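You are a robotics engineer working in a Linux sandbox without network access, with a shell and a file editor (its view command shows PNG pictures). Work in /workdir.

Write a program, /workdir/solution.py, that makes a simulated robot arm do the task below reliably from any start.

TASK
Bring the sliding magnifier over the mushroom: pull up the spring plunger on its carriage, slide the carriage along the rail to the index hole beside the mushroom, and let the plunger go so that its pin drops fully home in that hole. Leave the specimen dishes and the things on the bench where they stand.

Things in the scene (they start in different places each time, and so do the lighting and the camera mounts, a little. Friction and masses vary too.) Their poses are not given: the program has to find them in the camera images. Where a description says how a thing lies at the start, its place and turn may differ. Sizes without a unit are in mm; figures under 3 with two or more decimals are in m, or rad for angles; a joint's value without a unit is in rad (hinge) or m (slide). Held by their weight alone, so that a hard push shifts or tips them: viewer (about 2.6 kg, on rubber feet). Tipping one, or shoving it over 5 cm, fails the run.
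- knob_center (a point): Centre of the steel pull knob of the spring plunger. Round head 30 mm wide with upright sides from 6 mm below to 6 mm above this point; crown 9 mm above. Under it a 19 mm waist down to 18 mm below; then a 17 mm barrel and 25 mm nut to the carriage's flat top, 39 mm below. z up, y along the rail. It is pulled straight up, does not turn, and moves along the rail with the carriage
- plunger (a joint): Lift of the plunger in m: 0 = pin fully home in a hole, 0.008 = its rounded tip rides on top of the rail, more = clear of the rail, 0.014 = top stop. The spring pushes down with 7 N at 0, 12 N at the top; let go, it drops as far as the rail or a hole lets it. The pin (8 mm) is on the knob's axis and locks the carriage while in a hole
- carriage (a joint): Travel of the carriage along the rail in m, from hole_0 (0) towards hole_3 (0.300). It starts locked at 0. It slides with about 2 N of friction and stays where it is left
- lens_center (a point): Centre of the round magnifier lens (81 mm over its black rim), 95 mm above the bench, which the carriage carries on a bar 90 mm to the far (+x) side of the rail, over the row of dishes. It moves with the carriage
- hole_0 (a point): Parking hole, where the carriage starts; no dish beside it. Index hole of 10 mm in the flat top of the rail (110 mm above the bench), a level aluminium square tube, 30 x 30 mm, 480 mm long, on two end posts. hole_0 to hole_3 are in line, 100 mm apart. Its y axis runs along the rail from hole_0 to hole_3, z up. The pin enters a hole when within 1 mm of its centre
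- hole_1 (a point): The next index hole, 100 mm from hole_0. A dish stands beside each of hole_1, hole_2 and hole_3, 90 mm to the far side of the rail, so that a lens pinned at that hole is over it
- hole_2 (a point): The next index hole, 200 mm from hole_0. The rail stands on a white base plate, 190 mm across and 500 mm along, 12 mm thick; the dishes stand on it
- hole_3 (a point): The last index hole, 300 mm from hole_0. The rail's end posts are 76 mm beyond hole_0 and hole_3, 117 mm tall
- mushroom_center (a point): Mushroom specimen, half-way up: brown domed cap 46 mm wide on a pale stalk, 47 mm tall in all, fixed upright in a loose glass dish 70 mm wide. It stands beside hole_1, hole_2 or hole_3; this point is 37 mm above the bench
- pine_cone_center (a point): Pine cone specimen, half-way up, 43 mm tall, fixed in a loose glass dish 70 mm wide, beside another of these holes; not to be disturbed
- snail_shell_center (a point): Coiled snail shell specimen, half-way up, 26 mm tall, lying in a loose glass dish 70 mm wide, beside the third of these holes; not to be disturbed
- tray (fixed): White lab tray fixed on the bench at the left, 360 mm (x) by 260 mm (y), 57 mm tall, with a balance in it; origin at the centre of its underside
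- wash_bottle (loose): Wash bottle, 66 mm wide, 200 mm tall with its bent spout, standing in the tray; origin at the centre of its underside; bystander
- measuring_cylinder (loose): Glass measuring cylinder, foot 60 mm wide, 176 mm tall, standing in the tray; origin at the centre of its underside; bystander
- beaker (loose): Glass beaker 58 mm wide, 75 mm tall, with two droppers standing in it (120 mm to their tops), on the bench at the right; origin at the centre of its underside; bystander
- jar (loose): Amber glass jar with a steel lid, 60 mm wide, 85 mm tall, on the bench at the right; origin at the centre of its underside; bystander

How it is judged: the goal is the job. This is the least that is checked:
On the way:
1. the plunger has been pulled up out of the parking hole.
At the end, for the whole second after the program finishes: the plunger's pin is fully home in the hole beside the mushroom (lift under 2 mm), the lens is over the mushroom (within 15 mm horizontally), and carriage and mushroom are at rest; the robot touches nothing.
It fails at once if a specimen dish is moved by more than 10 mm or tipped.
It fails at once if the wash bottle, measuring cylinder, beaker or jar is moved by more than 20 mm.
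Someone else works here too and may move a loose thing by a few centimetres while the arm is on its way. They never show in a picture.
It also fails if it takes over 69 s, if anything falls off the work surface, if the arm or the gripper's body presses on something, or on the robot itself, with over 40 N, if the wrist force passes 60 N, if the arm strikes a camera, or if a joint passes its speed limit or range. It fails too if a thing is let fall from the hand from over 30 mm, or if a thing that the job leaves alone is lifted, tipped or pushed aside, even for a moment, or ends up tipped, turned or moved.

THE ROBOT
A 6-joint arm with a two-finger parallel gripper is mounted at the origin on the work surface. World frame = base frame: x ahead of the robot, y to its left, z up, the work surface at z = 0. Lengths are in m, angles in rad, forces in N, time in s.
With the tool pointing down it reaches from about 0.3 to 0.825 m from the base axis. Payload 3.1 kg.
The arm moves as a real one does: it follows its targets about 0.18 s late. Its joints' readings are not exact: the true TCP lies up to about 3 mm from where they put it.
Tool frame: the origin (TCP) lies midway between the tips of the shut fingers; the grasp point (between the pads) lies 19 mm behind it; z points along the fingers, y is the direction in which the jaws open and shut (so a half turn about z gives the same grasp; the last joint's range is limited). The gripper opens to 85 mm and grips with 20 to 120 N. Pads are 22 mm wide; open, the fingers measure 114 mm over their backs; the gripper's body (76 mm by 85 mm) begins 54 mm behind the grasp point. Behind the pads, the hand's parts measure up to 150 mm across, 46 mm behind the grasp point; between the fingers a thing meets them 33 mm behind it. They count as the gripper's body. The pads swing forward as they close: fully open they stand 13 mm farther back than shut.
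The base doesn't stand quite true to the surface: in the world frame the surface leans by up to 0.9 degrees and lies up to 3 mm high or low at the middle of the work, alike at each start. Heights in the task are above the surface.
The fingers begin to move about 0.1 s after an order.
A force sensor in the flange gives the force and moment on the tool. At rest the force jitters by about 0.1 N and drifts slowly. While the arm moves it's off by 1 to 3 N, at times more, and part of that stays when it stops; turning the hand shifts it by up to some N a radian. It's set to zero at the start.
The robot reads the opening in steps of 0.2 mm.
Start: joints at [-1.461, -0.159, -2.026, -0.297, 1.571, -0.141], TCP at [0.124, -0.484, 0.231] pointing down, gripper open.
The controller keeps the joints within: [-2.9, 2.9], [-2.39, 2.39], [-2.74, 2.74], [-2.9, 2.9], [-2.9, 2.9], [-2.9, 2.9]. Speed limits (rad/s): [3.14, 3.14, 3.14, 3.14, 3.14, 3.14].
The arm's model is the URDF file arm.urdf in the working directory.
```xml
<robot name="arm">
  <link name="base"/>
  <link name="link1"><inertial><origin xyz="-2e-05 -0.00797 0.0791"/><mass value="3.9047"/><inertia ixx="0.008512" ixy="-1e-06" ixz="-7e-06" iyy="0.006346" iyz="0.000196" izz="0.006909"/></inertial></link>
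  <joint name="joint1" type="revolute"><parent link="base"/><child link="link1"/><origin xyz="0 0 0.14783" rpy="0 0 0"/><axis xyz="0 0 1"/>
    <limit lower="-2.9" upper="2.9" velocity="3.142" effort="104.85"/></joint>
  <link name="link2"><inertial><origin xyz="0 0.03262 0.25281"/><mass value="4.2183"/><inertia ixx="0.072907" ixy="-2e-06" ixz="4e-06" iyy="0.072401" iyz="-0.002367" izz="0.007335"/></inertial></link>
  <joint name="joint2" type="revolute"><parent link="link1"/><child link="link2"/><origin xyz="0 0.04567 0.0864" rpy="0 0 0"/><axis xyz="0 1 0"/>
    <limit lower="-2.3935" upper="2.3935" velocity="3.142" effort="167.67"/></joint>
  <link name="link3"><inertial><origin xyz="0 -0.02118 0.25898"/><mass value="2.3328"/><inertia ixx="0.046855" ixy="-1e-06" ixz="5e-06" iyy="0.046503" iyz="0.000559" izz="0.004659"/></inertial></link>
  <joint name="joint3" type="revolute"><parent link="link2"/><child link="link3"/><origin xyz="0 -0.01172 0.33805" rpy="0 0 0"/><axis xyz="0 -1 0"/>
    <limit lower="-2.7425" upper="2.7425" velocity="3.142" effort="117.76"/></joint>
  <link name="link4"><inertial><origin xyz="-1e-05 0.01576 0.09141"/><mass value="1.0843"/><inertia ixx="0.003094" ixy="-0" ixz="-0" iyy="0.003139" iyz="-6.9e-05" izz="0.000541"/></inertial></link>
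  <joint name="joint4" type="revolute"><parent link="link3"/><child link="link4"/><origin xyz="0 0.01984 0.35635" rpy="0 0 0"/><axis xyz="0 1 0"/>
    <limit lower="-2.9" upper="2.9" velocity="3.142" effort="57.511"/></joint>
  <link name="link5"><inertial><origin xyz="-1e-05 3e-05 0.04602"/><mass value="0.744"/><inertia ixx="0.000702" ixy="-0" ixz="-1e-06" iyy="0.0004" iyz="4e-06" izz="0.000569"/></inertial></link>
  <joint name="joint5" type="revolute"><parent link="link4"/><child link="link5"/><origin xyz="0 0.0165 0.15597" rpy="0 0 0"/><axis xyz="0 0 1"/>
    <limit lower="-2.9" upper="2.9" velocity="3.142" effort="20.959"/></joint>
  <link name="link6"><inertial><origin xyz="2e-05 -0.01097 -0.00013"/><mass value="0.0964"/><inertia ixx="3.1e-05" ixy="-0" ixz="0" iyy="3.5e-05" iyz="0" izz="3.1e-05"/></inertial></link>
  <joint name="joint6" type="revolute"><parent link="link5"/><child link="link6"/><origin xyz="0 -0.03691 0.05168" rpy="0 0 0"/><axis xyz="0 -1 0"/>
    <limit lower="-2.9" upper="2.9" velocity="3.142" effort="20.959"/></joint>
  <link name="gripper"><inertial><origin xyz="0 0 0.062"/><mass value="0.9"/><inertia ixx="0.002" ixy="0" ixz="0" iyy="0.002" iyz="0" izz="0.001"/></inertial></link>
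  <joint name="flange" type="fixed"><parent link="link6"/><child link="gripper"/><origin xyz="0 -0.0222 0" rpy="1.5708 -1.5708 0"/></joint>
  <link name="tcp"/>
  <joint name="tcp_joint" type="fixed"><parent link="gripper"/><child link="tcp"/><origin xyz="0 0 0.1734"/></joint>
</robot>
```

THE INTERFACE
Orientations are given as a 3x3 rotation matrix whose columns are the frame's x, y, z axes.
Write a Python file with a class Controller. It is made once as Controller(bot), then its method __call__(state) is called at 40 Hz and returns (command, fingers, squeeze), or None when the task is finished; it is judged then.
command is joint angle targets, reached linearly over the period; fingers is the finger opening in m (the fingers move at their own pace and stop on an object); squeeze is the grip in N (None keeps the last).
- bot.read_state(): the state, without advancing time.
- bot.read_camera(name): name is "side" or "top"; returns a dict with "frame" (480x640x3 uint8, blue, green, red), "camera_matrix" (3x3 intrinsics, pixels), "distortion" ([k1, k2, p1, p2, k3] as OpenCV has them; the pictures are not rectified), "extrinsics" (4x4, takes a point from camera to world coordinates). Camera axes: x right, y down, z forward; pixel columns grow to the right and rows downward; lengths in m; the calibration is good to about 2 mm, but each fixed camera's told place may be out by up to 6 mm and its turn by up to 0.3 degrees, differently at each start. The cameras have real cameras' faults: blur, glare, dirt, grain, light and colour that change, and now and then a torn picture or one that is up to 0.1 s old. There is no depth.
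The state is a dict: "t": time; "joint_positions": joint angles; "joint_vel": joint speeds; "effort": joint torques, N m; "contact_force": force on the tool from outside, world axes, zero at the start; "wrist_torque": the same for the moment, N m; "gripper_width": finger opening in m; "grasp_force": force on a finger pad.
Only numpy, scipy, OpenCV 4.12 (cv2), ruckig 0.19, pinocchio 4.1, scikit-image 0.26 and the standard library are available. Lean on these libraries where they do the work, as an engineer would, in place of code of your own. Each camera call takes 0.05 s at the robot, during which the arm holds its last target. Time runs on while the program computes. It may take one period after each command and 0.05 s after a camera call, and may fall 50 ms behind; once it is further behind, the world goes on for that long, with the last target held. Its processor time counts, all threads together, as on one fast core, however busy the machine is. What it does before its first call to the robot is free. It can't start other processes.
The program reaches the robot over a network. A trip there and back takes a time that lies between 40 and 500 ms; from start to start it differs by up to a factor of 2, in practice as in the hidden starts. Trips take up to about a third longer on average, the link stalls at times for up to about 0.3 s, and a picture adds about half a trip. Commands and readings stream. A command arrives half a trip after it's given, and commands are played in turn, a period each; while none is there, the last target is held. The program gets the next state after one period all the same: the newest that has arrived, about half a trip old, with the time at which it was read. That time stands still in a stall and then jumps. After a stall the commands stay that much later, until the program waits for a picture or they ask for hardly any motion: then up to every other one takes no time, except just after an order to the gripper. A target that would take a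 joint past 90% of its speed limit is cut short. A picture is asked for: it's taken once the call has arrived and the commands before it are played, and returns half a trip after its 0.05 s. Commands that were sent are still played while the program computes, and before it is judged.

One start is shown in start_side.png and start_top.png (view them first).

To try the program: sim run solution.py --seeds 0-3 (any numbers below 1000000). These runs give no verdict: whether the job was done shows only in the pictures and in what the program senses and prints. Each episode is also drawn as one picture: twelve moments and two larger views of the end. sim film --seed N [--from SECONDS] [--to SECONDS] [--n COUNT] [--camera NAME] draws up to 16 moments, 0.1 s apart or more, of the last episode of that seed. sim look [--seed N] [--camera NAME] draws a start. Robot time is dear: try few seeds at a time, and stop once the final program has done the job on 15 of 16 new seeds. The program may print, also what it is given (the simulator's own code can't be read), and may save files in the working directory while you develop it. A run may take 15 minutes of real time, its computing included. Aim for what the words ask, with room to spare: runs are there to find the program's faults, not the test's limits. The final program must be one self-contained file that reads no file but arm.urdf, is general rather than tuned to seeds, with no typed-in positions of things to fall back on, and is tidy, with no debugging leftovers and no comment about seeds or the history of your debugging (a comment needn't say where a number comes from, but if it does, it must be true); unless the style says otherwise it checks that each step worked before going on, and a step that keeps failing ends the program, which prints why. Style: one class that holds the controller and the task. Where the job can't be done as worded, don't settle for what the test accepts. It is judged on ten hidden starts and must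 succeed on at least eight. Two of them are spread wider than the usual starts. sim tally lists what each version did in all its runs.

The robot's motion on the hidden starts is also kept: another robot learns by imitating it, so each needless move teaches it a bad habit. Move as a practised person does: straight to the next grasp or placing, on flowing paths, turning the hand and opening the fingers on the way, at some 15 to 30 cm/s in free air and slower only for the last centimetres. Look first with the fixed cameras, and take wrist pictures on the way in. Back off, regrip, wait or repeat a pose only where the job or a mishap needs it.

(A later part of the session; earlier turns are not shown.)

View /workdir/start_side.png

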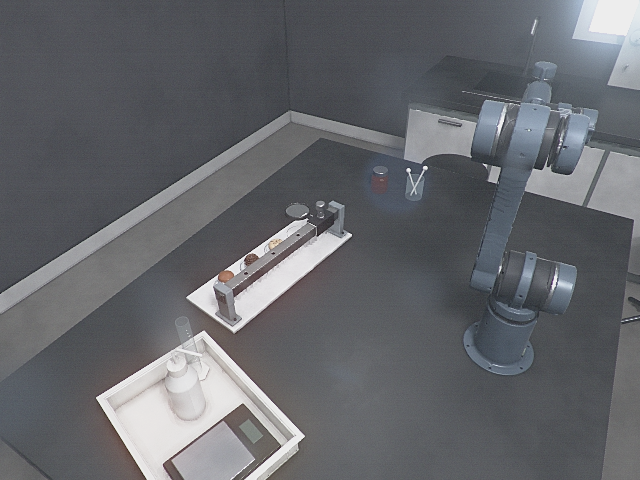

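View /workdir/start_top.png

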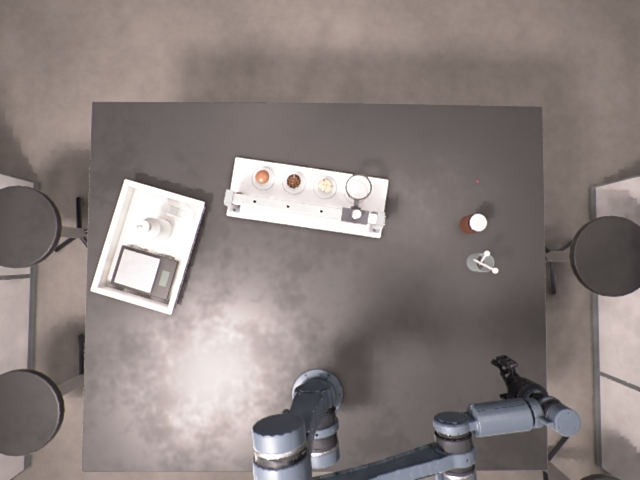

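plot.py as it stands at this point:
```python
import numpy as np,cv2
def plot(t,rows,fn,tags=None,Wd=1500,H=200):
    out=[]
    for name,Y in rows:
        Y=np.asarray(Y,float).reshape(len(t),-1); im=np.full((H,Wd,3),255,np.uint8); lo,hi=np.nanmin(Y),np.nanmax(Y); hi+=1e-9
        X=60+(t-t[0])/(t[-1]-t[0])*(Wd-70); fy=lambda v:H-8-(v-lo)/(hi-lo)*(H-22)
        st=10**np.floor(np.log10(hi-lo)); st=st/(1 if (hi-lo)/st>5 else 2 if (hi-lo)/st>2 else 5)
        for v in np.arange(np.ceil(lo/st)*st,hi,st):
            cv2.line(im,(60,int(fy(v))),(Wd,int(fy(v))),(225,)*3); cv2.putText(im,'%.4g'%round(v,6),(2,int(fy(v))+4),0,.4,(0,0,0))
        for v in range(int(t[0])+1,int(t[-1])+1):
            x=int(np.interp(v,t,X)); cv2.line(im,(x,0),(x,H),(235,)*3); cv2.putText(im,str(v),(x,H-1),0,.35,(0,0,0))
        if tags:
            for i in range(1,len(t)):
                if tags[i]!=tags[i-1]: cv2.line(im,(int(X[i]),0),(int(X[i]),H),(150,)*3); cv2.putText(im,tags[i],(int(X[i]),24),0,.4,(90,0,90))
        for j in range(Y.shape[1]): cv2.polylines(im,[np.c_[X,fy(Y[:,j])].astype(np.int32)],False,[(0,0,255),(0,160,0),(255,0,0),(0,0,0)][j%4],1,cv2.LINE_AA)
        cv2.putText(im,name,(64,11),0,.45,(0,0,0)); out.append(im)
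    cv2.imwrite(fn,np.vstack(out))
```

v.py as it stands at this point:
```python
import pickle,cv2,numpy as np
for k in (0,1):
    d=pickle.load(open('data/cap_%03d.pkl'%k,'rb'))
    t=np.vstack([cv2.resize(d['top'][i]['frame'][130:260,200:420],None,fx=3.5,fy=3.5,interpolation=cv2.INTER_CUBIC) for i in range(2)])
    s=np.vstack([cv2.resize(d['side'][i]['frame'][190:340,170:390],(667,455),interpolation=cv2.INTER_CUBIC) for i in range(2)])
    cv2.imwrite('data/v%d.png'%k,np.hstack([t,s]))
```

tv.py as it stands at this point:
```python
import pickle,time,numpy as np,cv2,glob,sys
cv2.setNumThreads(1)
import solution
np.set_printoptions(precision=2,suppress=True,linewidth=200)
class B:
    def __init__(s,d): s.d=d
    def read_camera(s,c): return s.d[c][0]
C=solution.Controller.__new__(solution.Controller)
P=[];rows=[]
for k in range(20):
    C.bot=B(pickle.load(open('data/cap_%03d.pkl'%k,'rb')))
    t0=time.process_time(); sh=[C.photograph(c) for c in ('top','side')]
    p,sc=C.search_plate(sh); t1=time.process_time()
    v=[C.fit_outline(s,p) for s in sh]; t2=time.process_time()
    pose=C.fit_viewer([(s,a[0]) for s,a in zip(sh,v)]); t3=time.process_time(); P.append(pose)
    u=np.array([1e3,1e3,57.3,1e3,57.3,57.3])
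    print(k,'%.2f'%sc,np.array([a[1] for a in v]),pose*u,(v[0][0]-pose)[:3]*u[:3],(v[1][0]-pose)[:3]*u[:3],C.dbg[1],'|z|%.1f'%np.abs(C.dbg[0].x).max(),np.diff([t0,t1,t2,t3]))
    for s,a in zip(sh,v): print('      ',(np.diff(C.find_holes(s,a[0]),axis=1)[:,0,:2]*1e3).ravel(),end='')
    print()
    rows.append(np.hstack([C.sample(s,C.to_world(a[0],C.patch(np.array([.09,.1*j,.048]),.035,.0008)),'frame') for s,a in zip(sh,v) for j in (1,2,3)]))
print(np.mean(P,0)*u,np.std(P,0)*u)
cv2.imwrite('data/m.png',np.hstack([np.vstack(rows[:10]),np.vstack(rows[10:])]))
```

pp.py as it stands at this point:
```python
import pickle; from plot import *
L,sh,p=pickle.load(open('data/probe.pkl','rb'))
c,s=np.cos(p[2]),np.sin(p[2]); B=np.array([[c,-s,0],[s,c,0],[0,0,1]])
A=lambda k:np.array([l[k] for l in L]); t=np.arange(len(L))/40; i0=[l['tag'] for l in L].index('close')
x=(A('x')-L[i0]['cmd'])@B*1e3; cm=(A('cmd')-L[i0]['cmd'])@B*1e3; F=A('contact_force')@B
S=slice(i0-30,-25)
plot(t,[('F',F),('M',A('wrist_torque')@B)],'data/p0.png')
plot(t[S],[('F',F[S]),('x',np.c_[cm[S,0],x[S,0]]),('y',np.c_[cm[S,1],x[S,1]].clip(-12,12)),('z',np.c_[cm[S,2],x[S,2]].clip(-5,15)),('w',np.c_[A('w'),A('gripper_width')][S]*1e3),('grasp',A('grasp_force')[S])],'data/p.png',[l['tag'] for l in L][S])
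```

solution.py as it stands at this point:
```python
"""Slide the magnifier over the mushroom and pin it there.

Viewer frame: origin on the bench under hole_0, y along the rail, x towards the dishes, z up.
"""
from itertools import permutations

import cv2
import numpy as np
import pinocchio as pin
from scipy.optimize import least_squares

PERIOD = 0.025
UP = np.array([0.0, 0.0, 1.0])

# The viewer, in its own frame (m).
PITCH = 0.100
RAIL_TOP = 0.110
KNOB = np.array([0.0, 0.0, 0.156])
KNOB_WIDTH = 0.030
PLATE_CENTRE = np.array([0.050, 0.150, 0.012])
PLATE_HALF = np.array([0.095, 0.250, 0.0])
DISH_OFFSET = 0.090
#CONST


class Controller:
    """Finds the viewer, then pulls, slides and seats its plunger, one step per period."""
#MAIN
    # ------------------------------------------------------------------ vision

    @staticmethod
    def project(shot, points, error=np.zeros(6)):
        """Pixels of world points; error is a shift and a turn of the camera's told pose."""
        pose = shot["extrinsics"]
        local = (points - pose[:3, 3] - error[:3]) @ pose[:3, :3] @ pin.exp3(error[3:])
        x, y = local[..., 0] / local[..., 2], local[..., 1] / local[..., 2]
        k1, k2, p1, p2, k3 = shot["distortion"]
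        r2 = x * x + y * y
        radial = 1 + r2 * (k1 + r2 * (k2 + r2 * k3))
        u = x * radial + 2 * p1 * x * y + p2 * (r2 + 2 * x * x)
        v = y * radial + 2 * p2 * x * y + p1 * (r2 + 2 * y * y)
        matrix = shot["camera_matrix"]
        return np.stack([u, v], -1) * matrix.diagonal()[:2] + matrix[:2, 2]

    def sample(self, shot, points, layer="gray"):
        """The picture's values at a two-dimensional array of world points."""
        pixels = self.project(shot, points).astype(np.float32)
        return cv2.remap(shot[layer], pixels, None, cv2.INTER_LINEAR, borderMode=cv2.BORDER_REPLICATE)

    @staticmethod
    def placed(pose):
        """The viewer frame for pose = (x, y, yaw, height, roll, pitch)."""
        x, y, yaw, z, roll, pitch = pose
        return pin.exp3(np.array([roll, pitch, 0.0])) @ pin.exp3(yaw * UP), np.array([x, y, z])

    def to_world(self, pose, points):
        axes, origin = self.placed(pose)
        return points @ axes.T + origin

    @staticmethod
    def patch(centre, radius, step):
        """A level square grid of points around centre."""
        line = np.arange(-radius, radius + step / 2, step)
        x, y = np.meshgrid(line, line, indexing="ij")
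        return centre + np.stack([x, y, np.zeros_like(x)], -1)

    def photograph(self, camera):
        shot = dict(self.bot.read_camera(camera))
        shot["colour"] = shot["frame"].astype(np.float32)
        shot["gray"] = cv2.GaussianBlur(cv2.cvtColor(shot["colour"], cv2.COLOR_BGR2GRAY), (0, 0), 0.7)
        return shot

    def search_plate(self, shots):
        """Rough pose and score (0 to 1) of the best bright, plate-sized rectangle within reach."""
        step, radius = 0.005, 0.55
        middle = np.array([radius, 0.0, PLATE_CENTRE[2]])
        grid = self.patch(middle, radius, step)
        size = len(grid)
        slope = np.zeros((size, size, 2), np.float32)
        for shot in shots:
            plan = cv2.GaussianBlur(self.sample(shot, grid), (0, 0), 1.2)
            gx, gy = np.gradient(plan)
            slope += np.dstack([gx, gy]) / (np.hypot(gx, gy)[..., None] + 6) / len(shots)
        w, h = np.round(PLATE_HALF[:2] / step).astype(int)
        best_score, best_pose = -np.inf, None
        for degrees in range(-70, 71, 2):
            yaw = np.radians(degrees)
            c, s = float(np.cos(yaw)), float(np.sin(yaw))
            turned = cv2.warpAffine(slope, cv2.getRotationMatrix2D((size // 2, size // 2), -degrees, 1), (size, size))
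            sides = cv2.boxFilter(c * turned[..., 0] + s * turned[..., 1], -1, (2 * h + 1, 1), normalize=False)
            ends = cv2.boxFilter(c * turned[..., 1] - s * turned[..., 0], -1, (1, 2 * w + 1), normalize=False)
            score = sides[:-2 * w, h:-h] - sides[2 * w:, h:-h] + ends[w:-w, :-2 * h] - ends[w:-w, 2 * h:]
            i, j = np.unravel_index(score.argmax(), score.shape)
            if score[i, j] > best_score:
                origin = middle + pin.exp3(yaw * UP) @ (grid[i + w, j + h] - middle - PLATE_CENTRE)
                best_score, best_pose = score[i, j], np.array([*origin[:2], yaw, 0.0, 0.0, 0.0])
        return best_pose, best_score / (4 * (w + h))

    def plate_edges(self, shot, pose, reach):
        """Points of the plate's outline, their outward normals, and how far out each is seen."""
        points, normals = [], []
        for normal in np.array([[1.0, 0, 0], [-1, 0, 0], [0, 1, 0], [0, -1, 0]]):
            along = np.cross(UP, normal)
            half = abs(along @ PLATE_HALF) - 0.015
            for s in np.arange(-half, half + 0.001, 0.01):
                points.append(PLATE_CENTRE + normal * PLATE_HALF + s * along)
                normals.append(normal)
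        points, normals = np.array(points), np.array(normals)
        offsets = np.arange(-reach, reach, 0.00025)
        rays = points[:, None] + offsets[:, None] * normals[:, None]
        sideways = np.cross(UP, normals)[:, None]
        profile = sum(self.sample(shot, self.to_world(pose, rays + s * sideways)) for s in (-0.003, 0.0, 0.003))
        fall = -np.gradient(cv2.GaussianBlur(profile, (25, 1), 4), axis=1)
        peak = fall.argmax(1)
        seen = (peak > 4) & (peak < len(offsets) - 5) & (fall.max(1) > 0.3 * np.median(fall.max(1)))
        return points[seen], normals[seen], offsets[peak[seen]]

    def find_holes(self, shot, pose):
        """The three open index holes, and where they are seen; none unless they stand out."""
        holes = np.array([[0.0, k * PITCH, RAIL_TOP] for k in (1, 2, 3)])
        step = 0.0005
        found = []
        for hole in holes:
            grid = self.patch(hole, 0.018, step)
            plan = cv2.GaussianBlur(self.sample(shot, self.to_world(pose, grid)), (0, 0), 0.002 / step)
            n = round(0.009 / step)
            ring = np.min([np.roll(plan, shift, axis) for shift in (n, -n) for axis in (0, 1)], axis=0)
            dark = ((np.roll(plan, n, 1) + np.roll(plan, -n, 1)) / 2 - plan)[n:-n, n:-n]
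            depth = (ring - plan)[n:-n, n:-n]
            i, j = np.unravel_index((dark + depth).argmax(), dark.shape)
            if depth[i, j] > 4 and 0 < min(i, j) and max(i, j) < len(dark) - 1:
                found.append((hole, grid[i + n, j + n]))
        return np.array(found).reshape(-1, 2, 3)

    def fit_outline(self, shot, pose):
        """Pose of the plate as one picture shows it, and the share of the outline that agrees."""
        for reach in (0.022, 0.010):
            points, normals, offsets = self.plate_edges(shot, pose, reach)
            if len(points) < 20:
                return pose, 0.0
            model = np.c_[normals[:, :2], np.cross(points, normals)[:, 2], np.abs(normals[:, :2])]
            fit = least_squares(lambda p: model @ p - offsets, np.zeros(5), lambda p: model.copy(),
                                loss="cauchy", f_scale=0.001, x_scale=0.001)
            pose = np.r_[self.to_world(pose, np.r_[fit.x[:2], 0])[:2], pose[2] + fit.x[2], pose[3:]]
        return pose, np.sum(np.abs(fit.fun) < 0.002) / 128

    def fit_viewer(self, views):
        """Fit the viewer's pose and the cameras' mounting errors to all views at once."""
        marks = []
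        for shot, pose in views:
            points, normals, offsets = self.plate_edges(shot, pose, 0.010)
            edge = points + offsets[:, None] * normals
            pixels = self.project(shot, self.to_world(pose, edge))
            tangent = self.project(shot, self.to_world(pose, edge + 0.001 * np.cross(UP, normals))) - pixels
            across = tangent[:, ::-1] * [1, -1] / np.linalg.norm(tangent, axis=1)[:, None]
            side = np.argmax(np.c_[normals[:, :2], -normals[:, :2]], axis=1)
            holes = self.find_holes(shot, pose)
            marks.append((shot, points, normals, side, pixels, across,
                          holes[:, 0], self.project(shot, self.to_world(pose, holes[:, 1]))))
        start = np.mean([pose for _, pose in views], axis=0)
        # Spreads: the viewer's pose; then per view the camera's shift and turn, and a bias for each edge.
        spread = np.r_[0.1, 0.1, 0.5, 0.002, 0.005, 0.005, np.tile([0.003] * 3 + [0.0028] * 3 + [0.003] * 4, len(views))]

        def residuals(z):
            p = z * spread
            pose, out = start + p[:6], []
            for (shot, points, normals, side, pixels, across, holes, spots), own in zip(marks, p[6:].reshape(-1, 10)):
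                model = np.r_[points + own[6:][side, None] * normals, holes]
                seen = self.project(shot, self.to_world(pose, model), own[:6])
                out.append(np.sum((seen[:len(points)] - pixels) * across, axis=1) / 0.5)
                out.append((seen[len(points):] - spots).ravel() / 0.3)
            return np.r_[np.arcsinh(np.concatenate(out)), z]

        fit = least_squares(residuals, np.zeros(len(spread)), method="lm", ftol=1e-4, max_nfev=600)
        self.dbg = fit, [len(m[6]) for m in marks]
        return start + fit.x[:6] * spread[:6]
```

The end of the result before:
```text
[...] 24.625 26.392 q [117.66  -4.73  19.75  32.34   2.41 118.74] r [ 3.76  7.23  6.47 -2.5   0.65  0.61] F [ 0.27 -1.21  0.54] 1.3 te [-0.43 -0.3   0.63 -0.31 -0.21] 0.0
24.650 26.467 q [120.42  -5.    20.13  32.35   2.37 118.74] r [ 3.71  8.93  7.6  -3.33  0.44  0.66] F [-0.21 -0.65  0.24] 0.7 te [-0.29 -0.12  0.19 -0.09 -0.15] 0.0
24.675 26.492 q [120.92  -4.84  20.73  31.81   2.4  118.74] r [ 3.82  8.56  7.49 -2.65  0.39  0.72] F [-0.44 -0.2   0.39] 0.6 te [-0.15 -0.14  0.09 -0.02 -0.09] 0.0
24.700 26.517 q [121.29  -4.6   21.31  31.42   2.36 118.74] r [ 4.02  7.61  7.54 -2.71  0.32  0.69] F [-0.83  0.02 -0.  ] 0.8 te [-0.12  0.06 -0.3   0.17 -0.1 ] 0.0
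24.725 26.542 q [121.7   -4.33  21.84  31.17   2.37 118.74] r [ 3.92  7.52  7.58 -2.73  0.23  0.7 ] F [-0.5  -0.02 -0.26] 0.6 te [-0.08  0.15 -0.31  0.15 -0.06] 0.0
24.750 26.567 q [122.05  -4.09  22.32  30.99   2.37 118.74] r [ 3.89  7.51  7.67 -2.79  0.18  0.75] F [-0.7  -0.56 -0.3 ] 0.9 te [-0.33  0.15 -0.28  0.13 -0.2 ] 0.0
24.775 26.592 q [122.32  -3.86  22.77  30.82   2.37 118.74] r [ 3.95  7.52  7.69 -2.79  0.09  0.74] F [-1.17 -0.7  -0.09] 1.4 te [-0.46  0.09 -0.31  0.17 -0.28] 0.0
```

```bash
cd /workdir; sed 's/0.002, 0.005, 0.005, np.tile/0.02, 0.05, 0.05, np.tile/' solution.py > sol_w.py; sed 's/import solution/import sol_w as solution/' tv.py > tv_w.py; OMP_NUM_THREADS=1 python tv_w.py | tail -1
cat > tc.py <<'E'
exec(open('tv.py').read().split('P=[]')[0])
for k in range(20):
    C.bot=B(pickle.load(open('data/cap_%03d.pkl'%k,'rb')))
    sh=[C.photograph(c) for c in ('top','side')]; p,sc=C.search_plate(sh); print(k,end=' ')
    for s,z in zip(sh,(.05,.058)):
        pose=C.fit_outline(s,p)[0]
        col=np.array([np.median(C.sample(s,C.to_world(pose,C.patch(np.array([.09,.1*j,z]),.012,.002)),'colour').reshape(-1,3),0) for j in (1,2,3)])
        print('G',col[:,1].round(),'R-B',(col[:,2]-col[:,0]).round(),'R-G',(col[:,2]-col[:,1]).round(),end=' | ')
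    print()
E
python tc.py
```

```text
[ 492.84 -160.88  -10.88   -1.57    0.2    -0.43] [68.38 66.15 14.48  2.85  0.19  0.23]
0 G [ 89. 140. 222.] R-B [49. 92. 43.] R-G [32. 62. 18.] | G [102. 124. 205.] R-B [41. 77. 38.] R-G [26. 49. 14.] | 
1 G [196. 254. 134.] R-B [87.  7. 68.] R-G [51.  1. 45.] | G [103. 189.  92.] R-B [64. 17. 31.] R-G [40.  6. 17.] | 
2 G [158. 235. 101.] R-B [109.  49.  68.] R-G [69. 16. 46.] | G [133. 210. 102.] R-B [105.  52.  59.] R-G [66. 11. 36.] | 
3 G [216. 129.  88.] R-B [62. 91. 53.] R-G [24. 61. 36.] | G [236. 145. 145.] R-B [ 1. 91. 37.] R-G [ 0. 59. 24.] | 
4 G [232.  97. 155.] R-B [ 45.  77. 107.] R-G [18. 54. 72.] | G [235. 122. 151.] R-B [ 15.  61. 113.] R-G [ 2. 36. 67.] | 
5 G [122. 182. 252.] R-B [43. 79.  8.] R-G [31. 53.  3.] | G [179. 177. 237.] R-B [40. 98.  0.] R-G [24. 54.  0.] | 
6 G [216. 150.  92.] R-B [ 54. 103.  57.] R-G [27. 71. 40.] | G [210. 107. 112.] R-B [12. 74. 41.] R-G [ 5. 47. 26.] | 
7 G [232. 154.  95.] R-B [ 47. 107.  62.] R-G [18. 71. 41.] | G [235. 171. 152.] R-B [ 6. 62. 28.] R-G [ 1. 40. 17.] | 
8 G [248. 110. 172.] R-B [28. 65. 99.] R-G [ 6. 40. 61.] | G [237. 151. 165.] R-B [ 2. 44. 84.] R-G [ 0. 21. 46.] | 
9 G [226. 156. 255.] R-B [70. 74.  2.] R-G [27. 50.  0.] | G [121. 113. 220.] R-B [80. 41. 19.] R-G [52. 26.  8.] | 
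10 G [226. 146.  87.] R-B [ 46. 100.  52.] R-G [21. 69. 37.] | G [213. 120. 109.] R-B [13. 68. 33.] R-G [ 4. 44. 20.] | 
11 G [169. 255. 233.] R-B [38.  6. 49.] R-G [25.  0. 21.] | G [108. 210. 141.] R-B [40. 24. 89.] R-G [26.  9. 56.] | 
12 G [152. 239.  98.] R-B [104.  41.  60.] R-G [71. 14. 40.] | G [127. 208. 107.] R-B [56. 13. 23.] R-G [30. -5.  9.] | 
13 G [137. 104. 225.] R-B [78. 35. 44.] R-G [54. 20. 18.] | G [134. 103. 222.] R-B [83. 42. 30.] R-G [50. 26.  6.] | 
14 G [244. 174. 121.] R-B [26. 71. 33.] R-G [ 8. 49. 25.] | G [211. 112. 126.] R-B [11. 52. 23.] R-G [ 4. 34. 14.] | 
15 G [172. 247. 111.] R-B [99. 29. 63.] R-G [64.  7. 41.] | G [154. 236. 146.] R-B [84.  2. 36.] R-G [55.  1. 25.] | 
16 G [121. 175. 244.] R-B [52. 88. 30.] R-G [33. 55.  9.] | G [163. 146. 215.] R-B [11. 51. 20.] R-G [ 8. 34. 11.] | 
17 G [107. 250. 176.] R-B [62. 20. 99.] R-G [41.  4. 62.] | G [131. 228. 128.] R-B [35. 11. 84.] R-G [26.  5. 54.] | 
18 G [145. 252. 224.] R-B [80. 15. 71.] R-G [52.  2. 30.] | G [128. 235. 158.] R-B [33.  4. 78.] R-G [22.  1. 52.] | 
19 G [148. 223.  89.] R-B [93. 51. 48.] R-G [65. 22. 34.] | G [149. 205.  98.] R-B [79.  6. 32.] R-G [51.  4. 23.] |
```

```bash
cd /workdir; python - <<'E'
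s=open('solution.py').read()
s=s.replace('from itertools import permutations\n\n','')
s=s.replace('from scipy.optimize','from ruckig import InputParameter, Ruckig, Trajectory\nfrom scipy.optimize')
s=s.replace('#CONST','''
# The rig.
BENCH_LEAN = np.array([0.0035, -0.0075])  # about x and y (rad), the mean of many camera fits
PAD_SETBACK = 0.020  # from the TCP to the middle of pads that hold the knob
SENSOR_LEVER = 0.177  # from the force sensor to the middle of the pads
SERVO_GAIN = np.array([1450.0, 2400.0, 1680.0, 800.0, 400.0, 400.0])  # N m/rad
JOINT_FRICTION = np.array([4.0, 7.5, 7.8, 2.8, 0.9, 0.9])  # N m
HALF_BACKLASH = np.array([0.002, 0.0, 0.0, 0.0, 0.002, 0.0])  # rad; gravity takes it up in joints 2 to 4

# The job.
HOVER = 0.050  # of the pads above the knob's centre
OPENING = 0.056
LOOSE_OPENING = 0.034
SQUEEZE = 45.0
LIFT = 0.011  # midway between the rail's top and the plunger's top stop
CLEAR_LIFT = 0.0093
SPRING_PRELOAD, SPRING_RATE = 7.0, 5.0 / 0.014
SLIDE_FRICTION = 2.0
LOCK_FORCE = 6.5
TRIES = 3


class TaskFailed(Exception):
    """A step that cannot be completed."""''')
s=s.replace('#MAIN','''
    def __init__(self, bot):
        cv2.setNumThreads(1)
        self.model = pin.buildModelFromUrdf("arm.urdf")
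        self.data = self.model.createData()
        tcp = self.model.frames[self.model.getFrameId("tcp")]
        pads = pin.Frame("pads", tcp.parentJoint, tcp.placement * pin.SE3(np.eye(3), -PAD_SETBACK * UP),
                         pin.FrameType.OP_FRAME)
        self.pads = self.model.addFrame(pads)
        self.data = self.model.createData()
        self.bot = bot
        self.state = bot.read_state()
        self.joints = np.array(self.state["joint_positions"])
        self.goal, self.turn = self.forward(self.joints)
        self.offset = np.zeros(6)
        self.opening = OPENING
        self.zero_force = self.zero_moment = np.zeros(3)
        self.steps = self.task()

    def __call__(self, state):
        self.state = state
        self.hand = self.forward(state["joint_positions"])[0]
        try:
            next(self.steps)
        except StopIteration:
            return None
        self.joints = self.inverse(self.goal, self.turn)
        return self.joints + self.offset, self.opening, SQUEEZE

    # -------------------------------------------------------------------- task

    def task(self):
        try:
            self.survey()
            yield from self.take_knob()
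            yield from self.pull()
            yield from self.slide()
            yield from self.seat()
        except TaskFailed as why:
            print(f"Stopped: {why}")
        else:
            print(f"The pin is locked in hole_{self.hole}, beside the mushroom.")
        yield from self.leave()

    def survey(self):
        """Find the viewer and the mushroom's hole with both cameras."""
        for _ in range(TRIES):
            shots = [self.photograph("top"), self.photograph("side")]
            rough, score = self.search_plate(shots)
            fits = [(shot, *self.fit_outline(shot, rough)) for shot in shots]
            views = [(shot, pose) for shot, pose, share in fits if share > 0.5]
            if score < 0.35 or len(views) < 2:
                continue
            self.hole = self.find_mushroom(views)
            if self.hole:
                self.side_pose = views[1][1]
                self.pose = self.fit_viewer(views)
                return
        raise TaskFailed("the cameras do not show the viewer and its mushroom clearly")

    def take_knob(self):
        axes, _ = self.placed(self.pose)
        self.across, self.along, self.normal = axes.T
        knob = self.to_world(self.pose, KNOB)
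        jaws = self.along * np.sign(self.along @ self.turn[:, 1])
        yield from self.move(knob + HOVER * self.normal, 0.30, 0.7, np.c_[np.cross(self.normal, jaws), jaws, -self.normal])
        pose, share = self.fit_outline(self.photograph("side"), self.side_pose)
        print("moved", (pose - self.side_pose)[:3] * 1000, share)
        yield from self.move(knob - 0.002 * self.normal, 0.15, 0.4)
        yield from self.close_on(knob)

    def close_on(self, knob):
        """Close the fingers, letting the first one to touch lead the hand to the knob's middle."""
        free = []
        for _ in range(round(4.0 / PERIOD)):
            width = self.state["gripper_width"]
            if width > OPENING - 0.005:
                free = free[-5:] + [(self.state["contact_force"], self.state["wrist_torque"])]
                self.zero_force, self.zero_moment = np.mean(free, axis=0)
            push = self.felt() @ self.along
            if abs(push) > 1.5 and width > KNOB_WIDTH + 0.001:
                middle = self.hand + np.sign(push) * (width - KNOB_WIDTH) / 2 * self.along
                knob = knob + ((middle - knob) @ self.along) * self.along
            rest = knob - self.goal
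            self.goal = self.goal + np.clip(rest @ self.along, -0.03 * PERIOD, 0.03 * PERIOD) * self.along
            self.goal = self.goal + min(rest @ self.normal, 0.005 * PERIOD) * self.normal
            self.opening = max(self.opening - 0.020 * PERIOD, KNOB_WIDTH - 0.010)
            if self.state["grasp_force"] > 0.7 * SQUEEZE:
                return abs(width - KNOB_WIDTH) < 0.005
            yield
        return False

    def pull(self):
        q = np.array(self.state["joint_positions"])
        self.torque = self.state["effort"] - pin.computeGeneralizedGravity(self.model, self.data, q)
        self.servo_bias = self.joints - q - self.torque / SERVO_GAIN
        self.goal, self.turn = self.forward(q)
        self.joints = q
        self.home = self.goal.copy()
        self.direction = np.zeros(6)
        self.trim = np.zeros(3)
        for lift in self.profile(LIFT, 0.03, 0.12):
            self.carry(0.0, lift)
            yield
        for n in range(round(3.0 / PERIOD)):
            lifted = (self.hand - self.home) @ self.normal
            if lifted > CLEAR_LIFT and self.felt() @ self.normal < -SPRING_PRELOAD:
                return
            self.carry(0.0, LIFT, level=n * PERIOD > 0.7)
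            yield
        raise TaskFailed("the plunger does not come up")

    def slide(self):
        for travel in self.profile(self.hole * PITCH - 0.005, 0.16, 0.25, end_speed=0.012):
            self.carry(travel, LIFT, level=travel > 0.03)
            yield

    def seat(self):
        self.opening = LOOSE_OPENING
        self.offset = np.zeros(6)
        start = self.goal.copy()
        gap = (LOOSE_OPENING - KNOB_WIDTH) / 2
        for step in self.profile(0.005 + gap + 0.0025, 0.012, 0.05, start_speed=0.012):
            self.goal = start + step * self.along
            yield
        for _ in range(2):
            for _ in range(round(1.3 / PERIOD)):
                yield
            if -self.felt() @ self.along > LOCK_FORCE:
                return
            yield from self.move(self.goal + 0.0015 * self.along, 0.012, 0.05)
        raise TaskFailed("the pin does not find the hole")

    def leave(self):
        self.opening = OPENING
        self.offset = np.zeros(6)
        for _ in range(4):
            yield
        yield from self.move(self.goal + 0.07 * UP, 0.2, 0.6)

    # ------------------------------------------------------------------ motion

    def forward(self, joints):
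        """Place and orientation of the point between the pads."""
        pin.framesForwardKinematics(self.model, self.data, np.asarray(joints))
        frame = self.data.oMf[self.pads]
        return frame.translation.copy(), frame.rotation.copy()

    def jacobian(self, joints):
        return pin.computeFrameJacobian(self.model, self.data, joints, self.pads, pin.LOCAL_WORLD_ALIGNED)

    def inverse(self, place, turn):
        joints = self.joints
        for _ in range(3):
            here, now = self.forward(joints)
            joints = joints + np.linalg.solve(self.jacobian(joints), np.r_[place - here, pin.log3(turn @ now.T)])
        return joints

    @staticmethod
    def profile(length, speed, acceleration, start_speed=0.0, end_speed=0.0):
        """Distance covered at each period of a jerk-limited move."""
        request, path = InputParameter(1), Trajectory(1)
        request.current_position, request.target_position = [0.0], [length]
        request.current_velocity, request.target_velocity = [start_speed], [end_speed]
        request.max_velocity, request.max_acceleration, request.max_jerk = [speed], [acceleration], [6 * acceleration]
        Ruckig(1).calculate(request, path)
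        count = max(1, round(path.duration / PERIOD))
        return [path.at_time(path.duration * (i + 1) / count)[0][0] for i in range(count)]

    def move(self, place, speed, acceleration, turn=None):
        """Go straight to place, turning the hand on the way."""
        start, start_turn = self.goal, self.turn
        rotation = np.zeros(3) if turn is None else pin.log3(turn @ start_turn.T)
        length = max(np.linalg.norm(place - start), 0.2 * np.linalg.norm(rotation), 1e-6)
        for done in self.profile(length, speed, acceleration):
            self.goal = start + done / length * (place - start)
            self.turn = pin.exp3(done / length * rotation) @ start_turn
            yield

    def felt(self):
        """Force on the pads. Sideways it is taken from the moment, which drifts much less."""
        sideways = np.cross(UP, self.state["wrist_torque"] - self.zero_moment) / SENSOR_LEVER
        return sideways + UP * (self.state["contact_force"] - self.zero_force)[2]

    def carry(self, travel, lift, level=False):
        """Aim the held knob at a travel and a lift."""
        if level:
            self.trim += 0.7 * PERIOD * (LIFT - (self.hand - self.home) @ self.normal) * self.normal
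        if travel > 0:
            self.trim += 0.00015 * PERIOD * (self.felt() @ self.across) * self.across
        self.goal = self.home + travel * self.along + lift * self.normal + self.trim
        joints = self.inverse(self.goal, self.turn)
        self.direction = np.clip(self.direction + (joints - self.joints) / 0.0003, -1, 1)
        load = -(SPRING_PRELOAD + SPRING_RATE * lift) * self.normal - SLIDE_FRICTION * (travel > 0) * self.along
        load_torque = self.jacobian(joints)[:3].T @ load
        torque = JOINT_FRICTION * self.direction - load_torque
        torque -= (travel > 0) * SERVO_GAIN * HALF_BACKLASH * np.sign(load_torque)
        self.torque += 0.3 * (torque - self.torque)
        self.offset = self.servo_bias + self.torque / SERVO_GAIN

    # ------------------------------------------------------------------ vision
''').replace('''    # ------------------------------------------------------------------ vision

    # ------------------------------------------------------------------ vision
''','''    # ------------------------------------------------------------------ vision
''')
s=s.replace("np.array([*origin[:2], yaw, 0.0, 0.0, 0.0])","np.r_[origin[:2], yaw, 0.0, BENCH_LEAN]")
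s=s.replace("0.002, 0.005, 0.005, np.tile","0.002, 0.003, 0.003, np.tile")
s+='''
    def find_mushroom(self, views):
        """Number of the mushroom's hole, or None if in doubt.

        The cap is the reddest specimen, darker than the shell and lighter than the cone.
        """
        score = np.zeros(3)
        for shot, pose in views:
            overhead = shot["camera"] == "top"
            height = 0.050 if overhead else 0.058
            patches = [self.patch(np.array([DISH_OFFSET, k * PITCH, height]), 0.012, 0.002) for k in (1, 2, 3)]
            blue, green, red = np.array([np.median(self.sample(shot, self.to_world(pose, patch), "colour"), axis=(0, 1))
                                         for patch in patches]).T
            score += red - blue
            if overhead:
                score += np.minimum(green - green.min(), green.max() - green)
        second, best = np.argsort(score)[1:]
        return int(best) + 1 if score[best] - score[second] > 20 else None
'''
s=s.replace('shot = dict(self.bot.read_camera(camera))','shot = dict(self.bot.read_camera(camera), camera=camera)')
open('solution.py','w').write(s)
E
cat > logwrap.txt <<'E'


import pickle as _pk
_Base = Controller
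class Controller(_Base):
    def __init__(self, bot):
        self.log=[]; self.shots=[]
        super().__init__(bot)
    def photograph(self, c):
        s=super().photograph(c); self.shots.append({k:v for k,v in s.items() if k not in('gray','colour')}|{'n':len(self.log)}); return s
    def __call__(self, st):
        out=super().__call__(st)
        g=self.steps; names=[]
        while g is not None and hasattr(g,'gi_code'): names.append(g.gi_code.co_name); g=g.gi_yieldfrom
        names=[n for n in names if n not in('task','move','wait')]
        self.log.append(dict(st,goal=self.goal.copy(),hand=self.hand,w=self.opening,tag=names[-1] if names else '',qd=self.joints,off=self.offset.copy(),felt=self.felt(),zf=self.zero_force))
        if out is None:
            name='%05d'%(int(abs(self.shots[0]['extrinsics'][0,3])*1e7)%100000); print('log',name)
            _pk.dump(dict(log=self.log,shots=self.shots,**{k:getattr(self,k,None) for k in('pose','home','hole','along','across','normal')}),open('/workdir/data/run_%s.pkl'%name,'wb'))
        return out
E
cat > go.sh <<'E'
cat solution.py logwrap.txt > dev.py; sim run dev.py --seeds $1
E
cat > pl.py <<'E'
import pickle,sys,glob,os,pinocchio as pin; from plot import *
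f='data/run_%s.pkl'%sys.argv[1] if len(sys.argv)>1 else max(glob.glob('data/run_*.pkl'),key=os.path.getmtime)
D=pickle.load(open(f,'rb'));L=D['log']; B=np.c_[D['across'],D['along'],D['normal']]
m=pin.buildModelFromUrdf('arm.urdf');d=m.createData()
A=lambda k:np.array([l[k] for l in L]); t=np.arange(len(L))/40; tags=[l['tag'] for l in L]
x=(A('hand')-D['home'])@B*1e3; cm=(A('goal')-D['home'])@B*1e3
r=A('effort')-np.array([pin.computeGeneralizedGravity(m,d,a).copy() for a in A('joint_positions')])
S=slice(tags.index('close_on'),None); Y=D['hole']*100
yy=lambda y:np.where(y<Y/2,y.clip(-12,12),(y-Y).clip(-12,12))
plot(t[S],[('felt',(A('felt')@B)[S]),('F',((A('contact_force')-A('zf'))@B)[S,:2]),('x',np.c_[cm[S,0],x[S,0]]),('y',np.c_[yy(cm[S,1]),yy(x[S,1])]),('z',np.c_[cm[S,2],x[S,2]].clip(-5,15)),('w',np.c_[A('w')*1e3,A('gripper_width')*1e3,A('grasp_force')][S]),('r',r[S,:4])],'data/p.png',tags[S],H=180)
E
bash go.sh 0; python pl.py
```

View /workdir/data/p.png

```text
seed 0: ran (15.72 s)
  peaks (forces smoothed over 0.04 s; joint_speed as a share of its limit): {'wrist_N': 14.29, 'joint_speed': 0.23}
  printed:
    moved [0.05608252 0.04260714 0.05578384] 0.84375
    The pin is locked in hole_2, beside the mushroom.
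    log 09257
seed 0 drawn, picture: /workdir/pics/film_22_0.png
1 run
```

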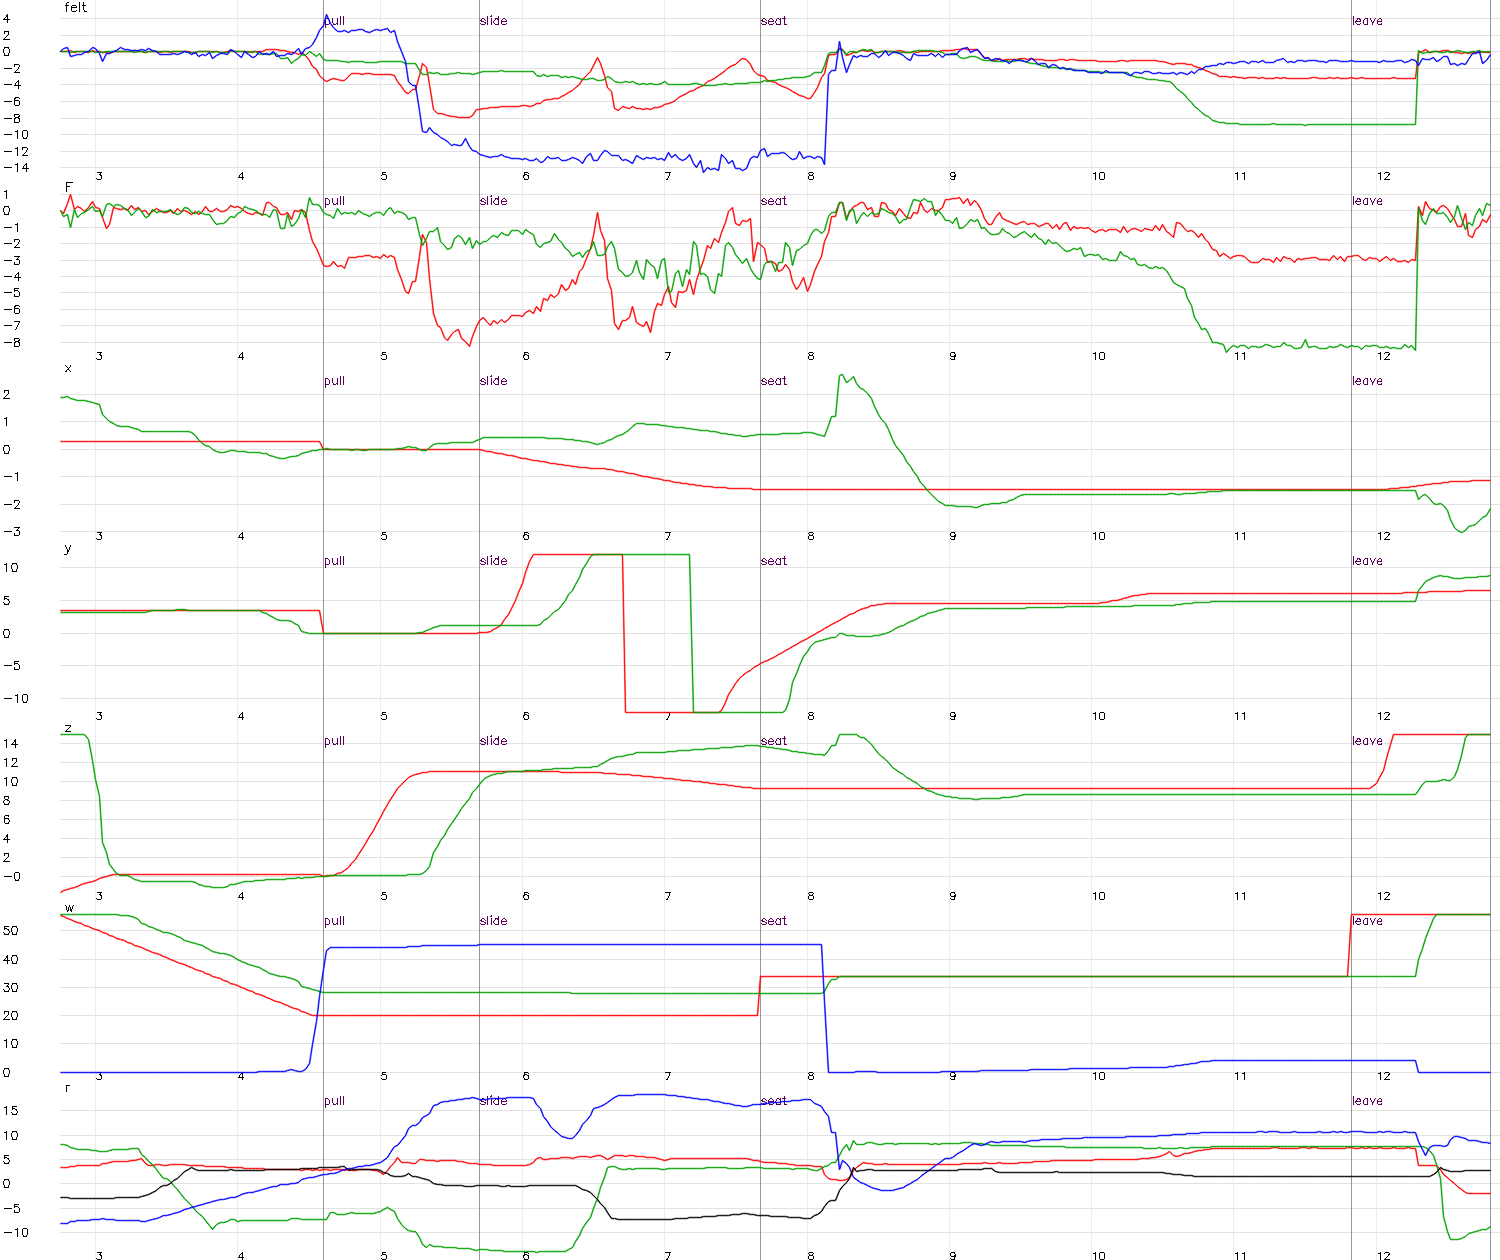

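```bash
cd /workdir; sim tally | tail -2; cat > ob.py <<'E'
exec(open('pl.py').read().split('S=slice')[0])
from scipy.signal import lfilter
q=A('joint_positions');u=A('qd')+A('off');ts=A('t');v=A('joint_vel');f=m.getFrameId('tcp')
Kp=np.array([1450,2400,1680,800,400,400.])
S=slice(tags.index('pull')-30,tags.index('seat')+30)
te=[]
for a,Fv in zip(q,A('felt')):
    J=pin.computeFrameJacobian(m,d,a,f,pin.LOCAL_WORLD_ALIGNED); te.append(J[:3].T@Fv+J[3:].T@np.cross([0,0,.02],Fv))
te=np.array(te); off=np.median((ts-t)[S]); tt=ts-off
al=float(sys.argv[2]) if len(sys.argv)>2 else .5
def dd(al):
    ud=np.array([np.interp(tt-al,t,u[:,j]) for j in range(6)]).T
    return ud-q-r/Kp
als=np.arange(.2,.9,.005); Sl=slice(tags.index('slide')+25,tags.index('seat')+10)
al=als[np.argmin([dd(a)[Sl,0].std() for a in als])]; print('delay',al)
plot(t[S],[('r+te',(r+te)[S,:4]),('r+te 45',(r+te)[S,4:]),('v',v[S,1:4]),('bias123',dd(al)[S,1:4]*1e3),('bias045',dd(al)[S][:,[0,4,5]]*1e3),('off',A('off')[S,1:4]*1e3),('off045',A('off')[S][:,[0,4,5]]*1e3)],'data/p2.png',tags[S],H=180)
E
python ob.py
```

View /workdir/data/p2.png

View /workdir/pics/film_22_0.png

```text
version 4, dev.py: 1 runs, on seeds 0; peak wrist force 14 N, highest fall 0 mm, largest shift of a thing to be left alone 1 mm
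The program as it stands hasn't run.
delay 0.5250000000000004
```

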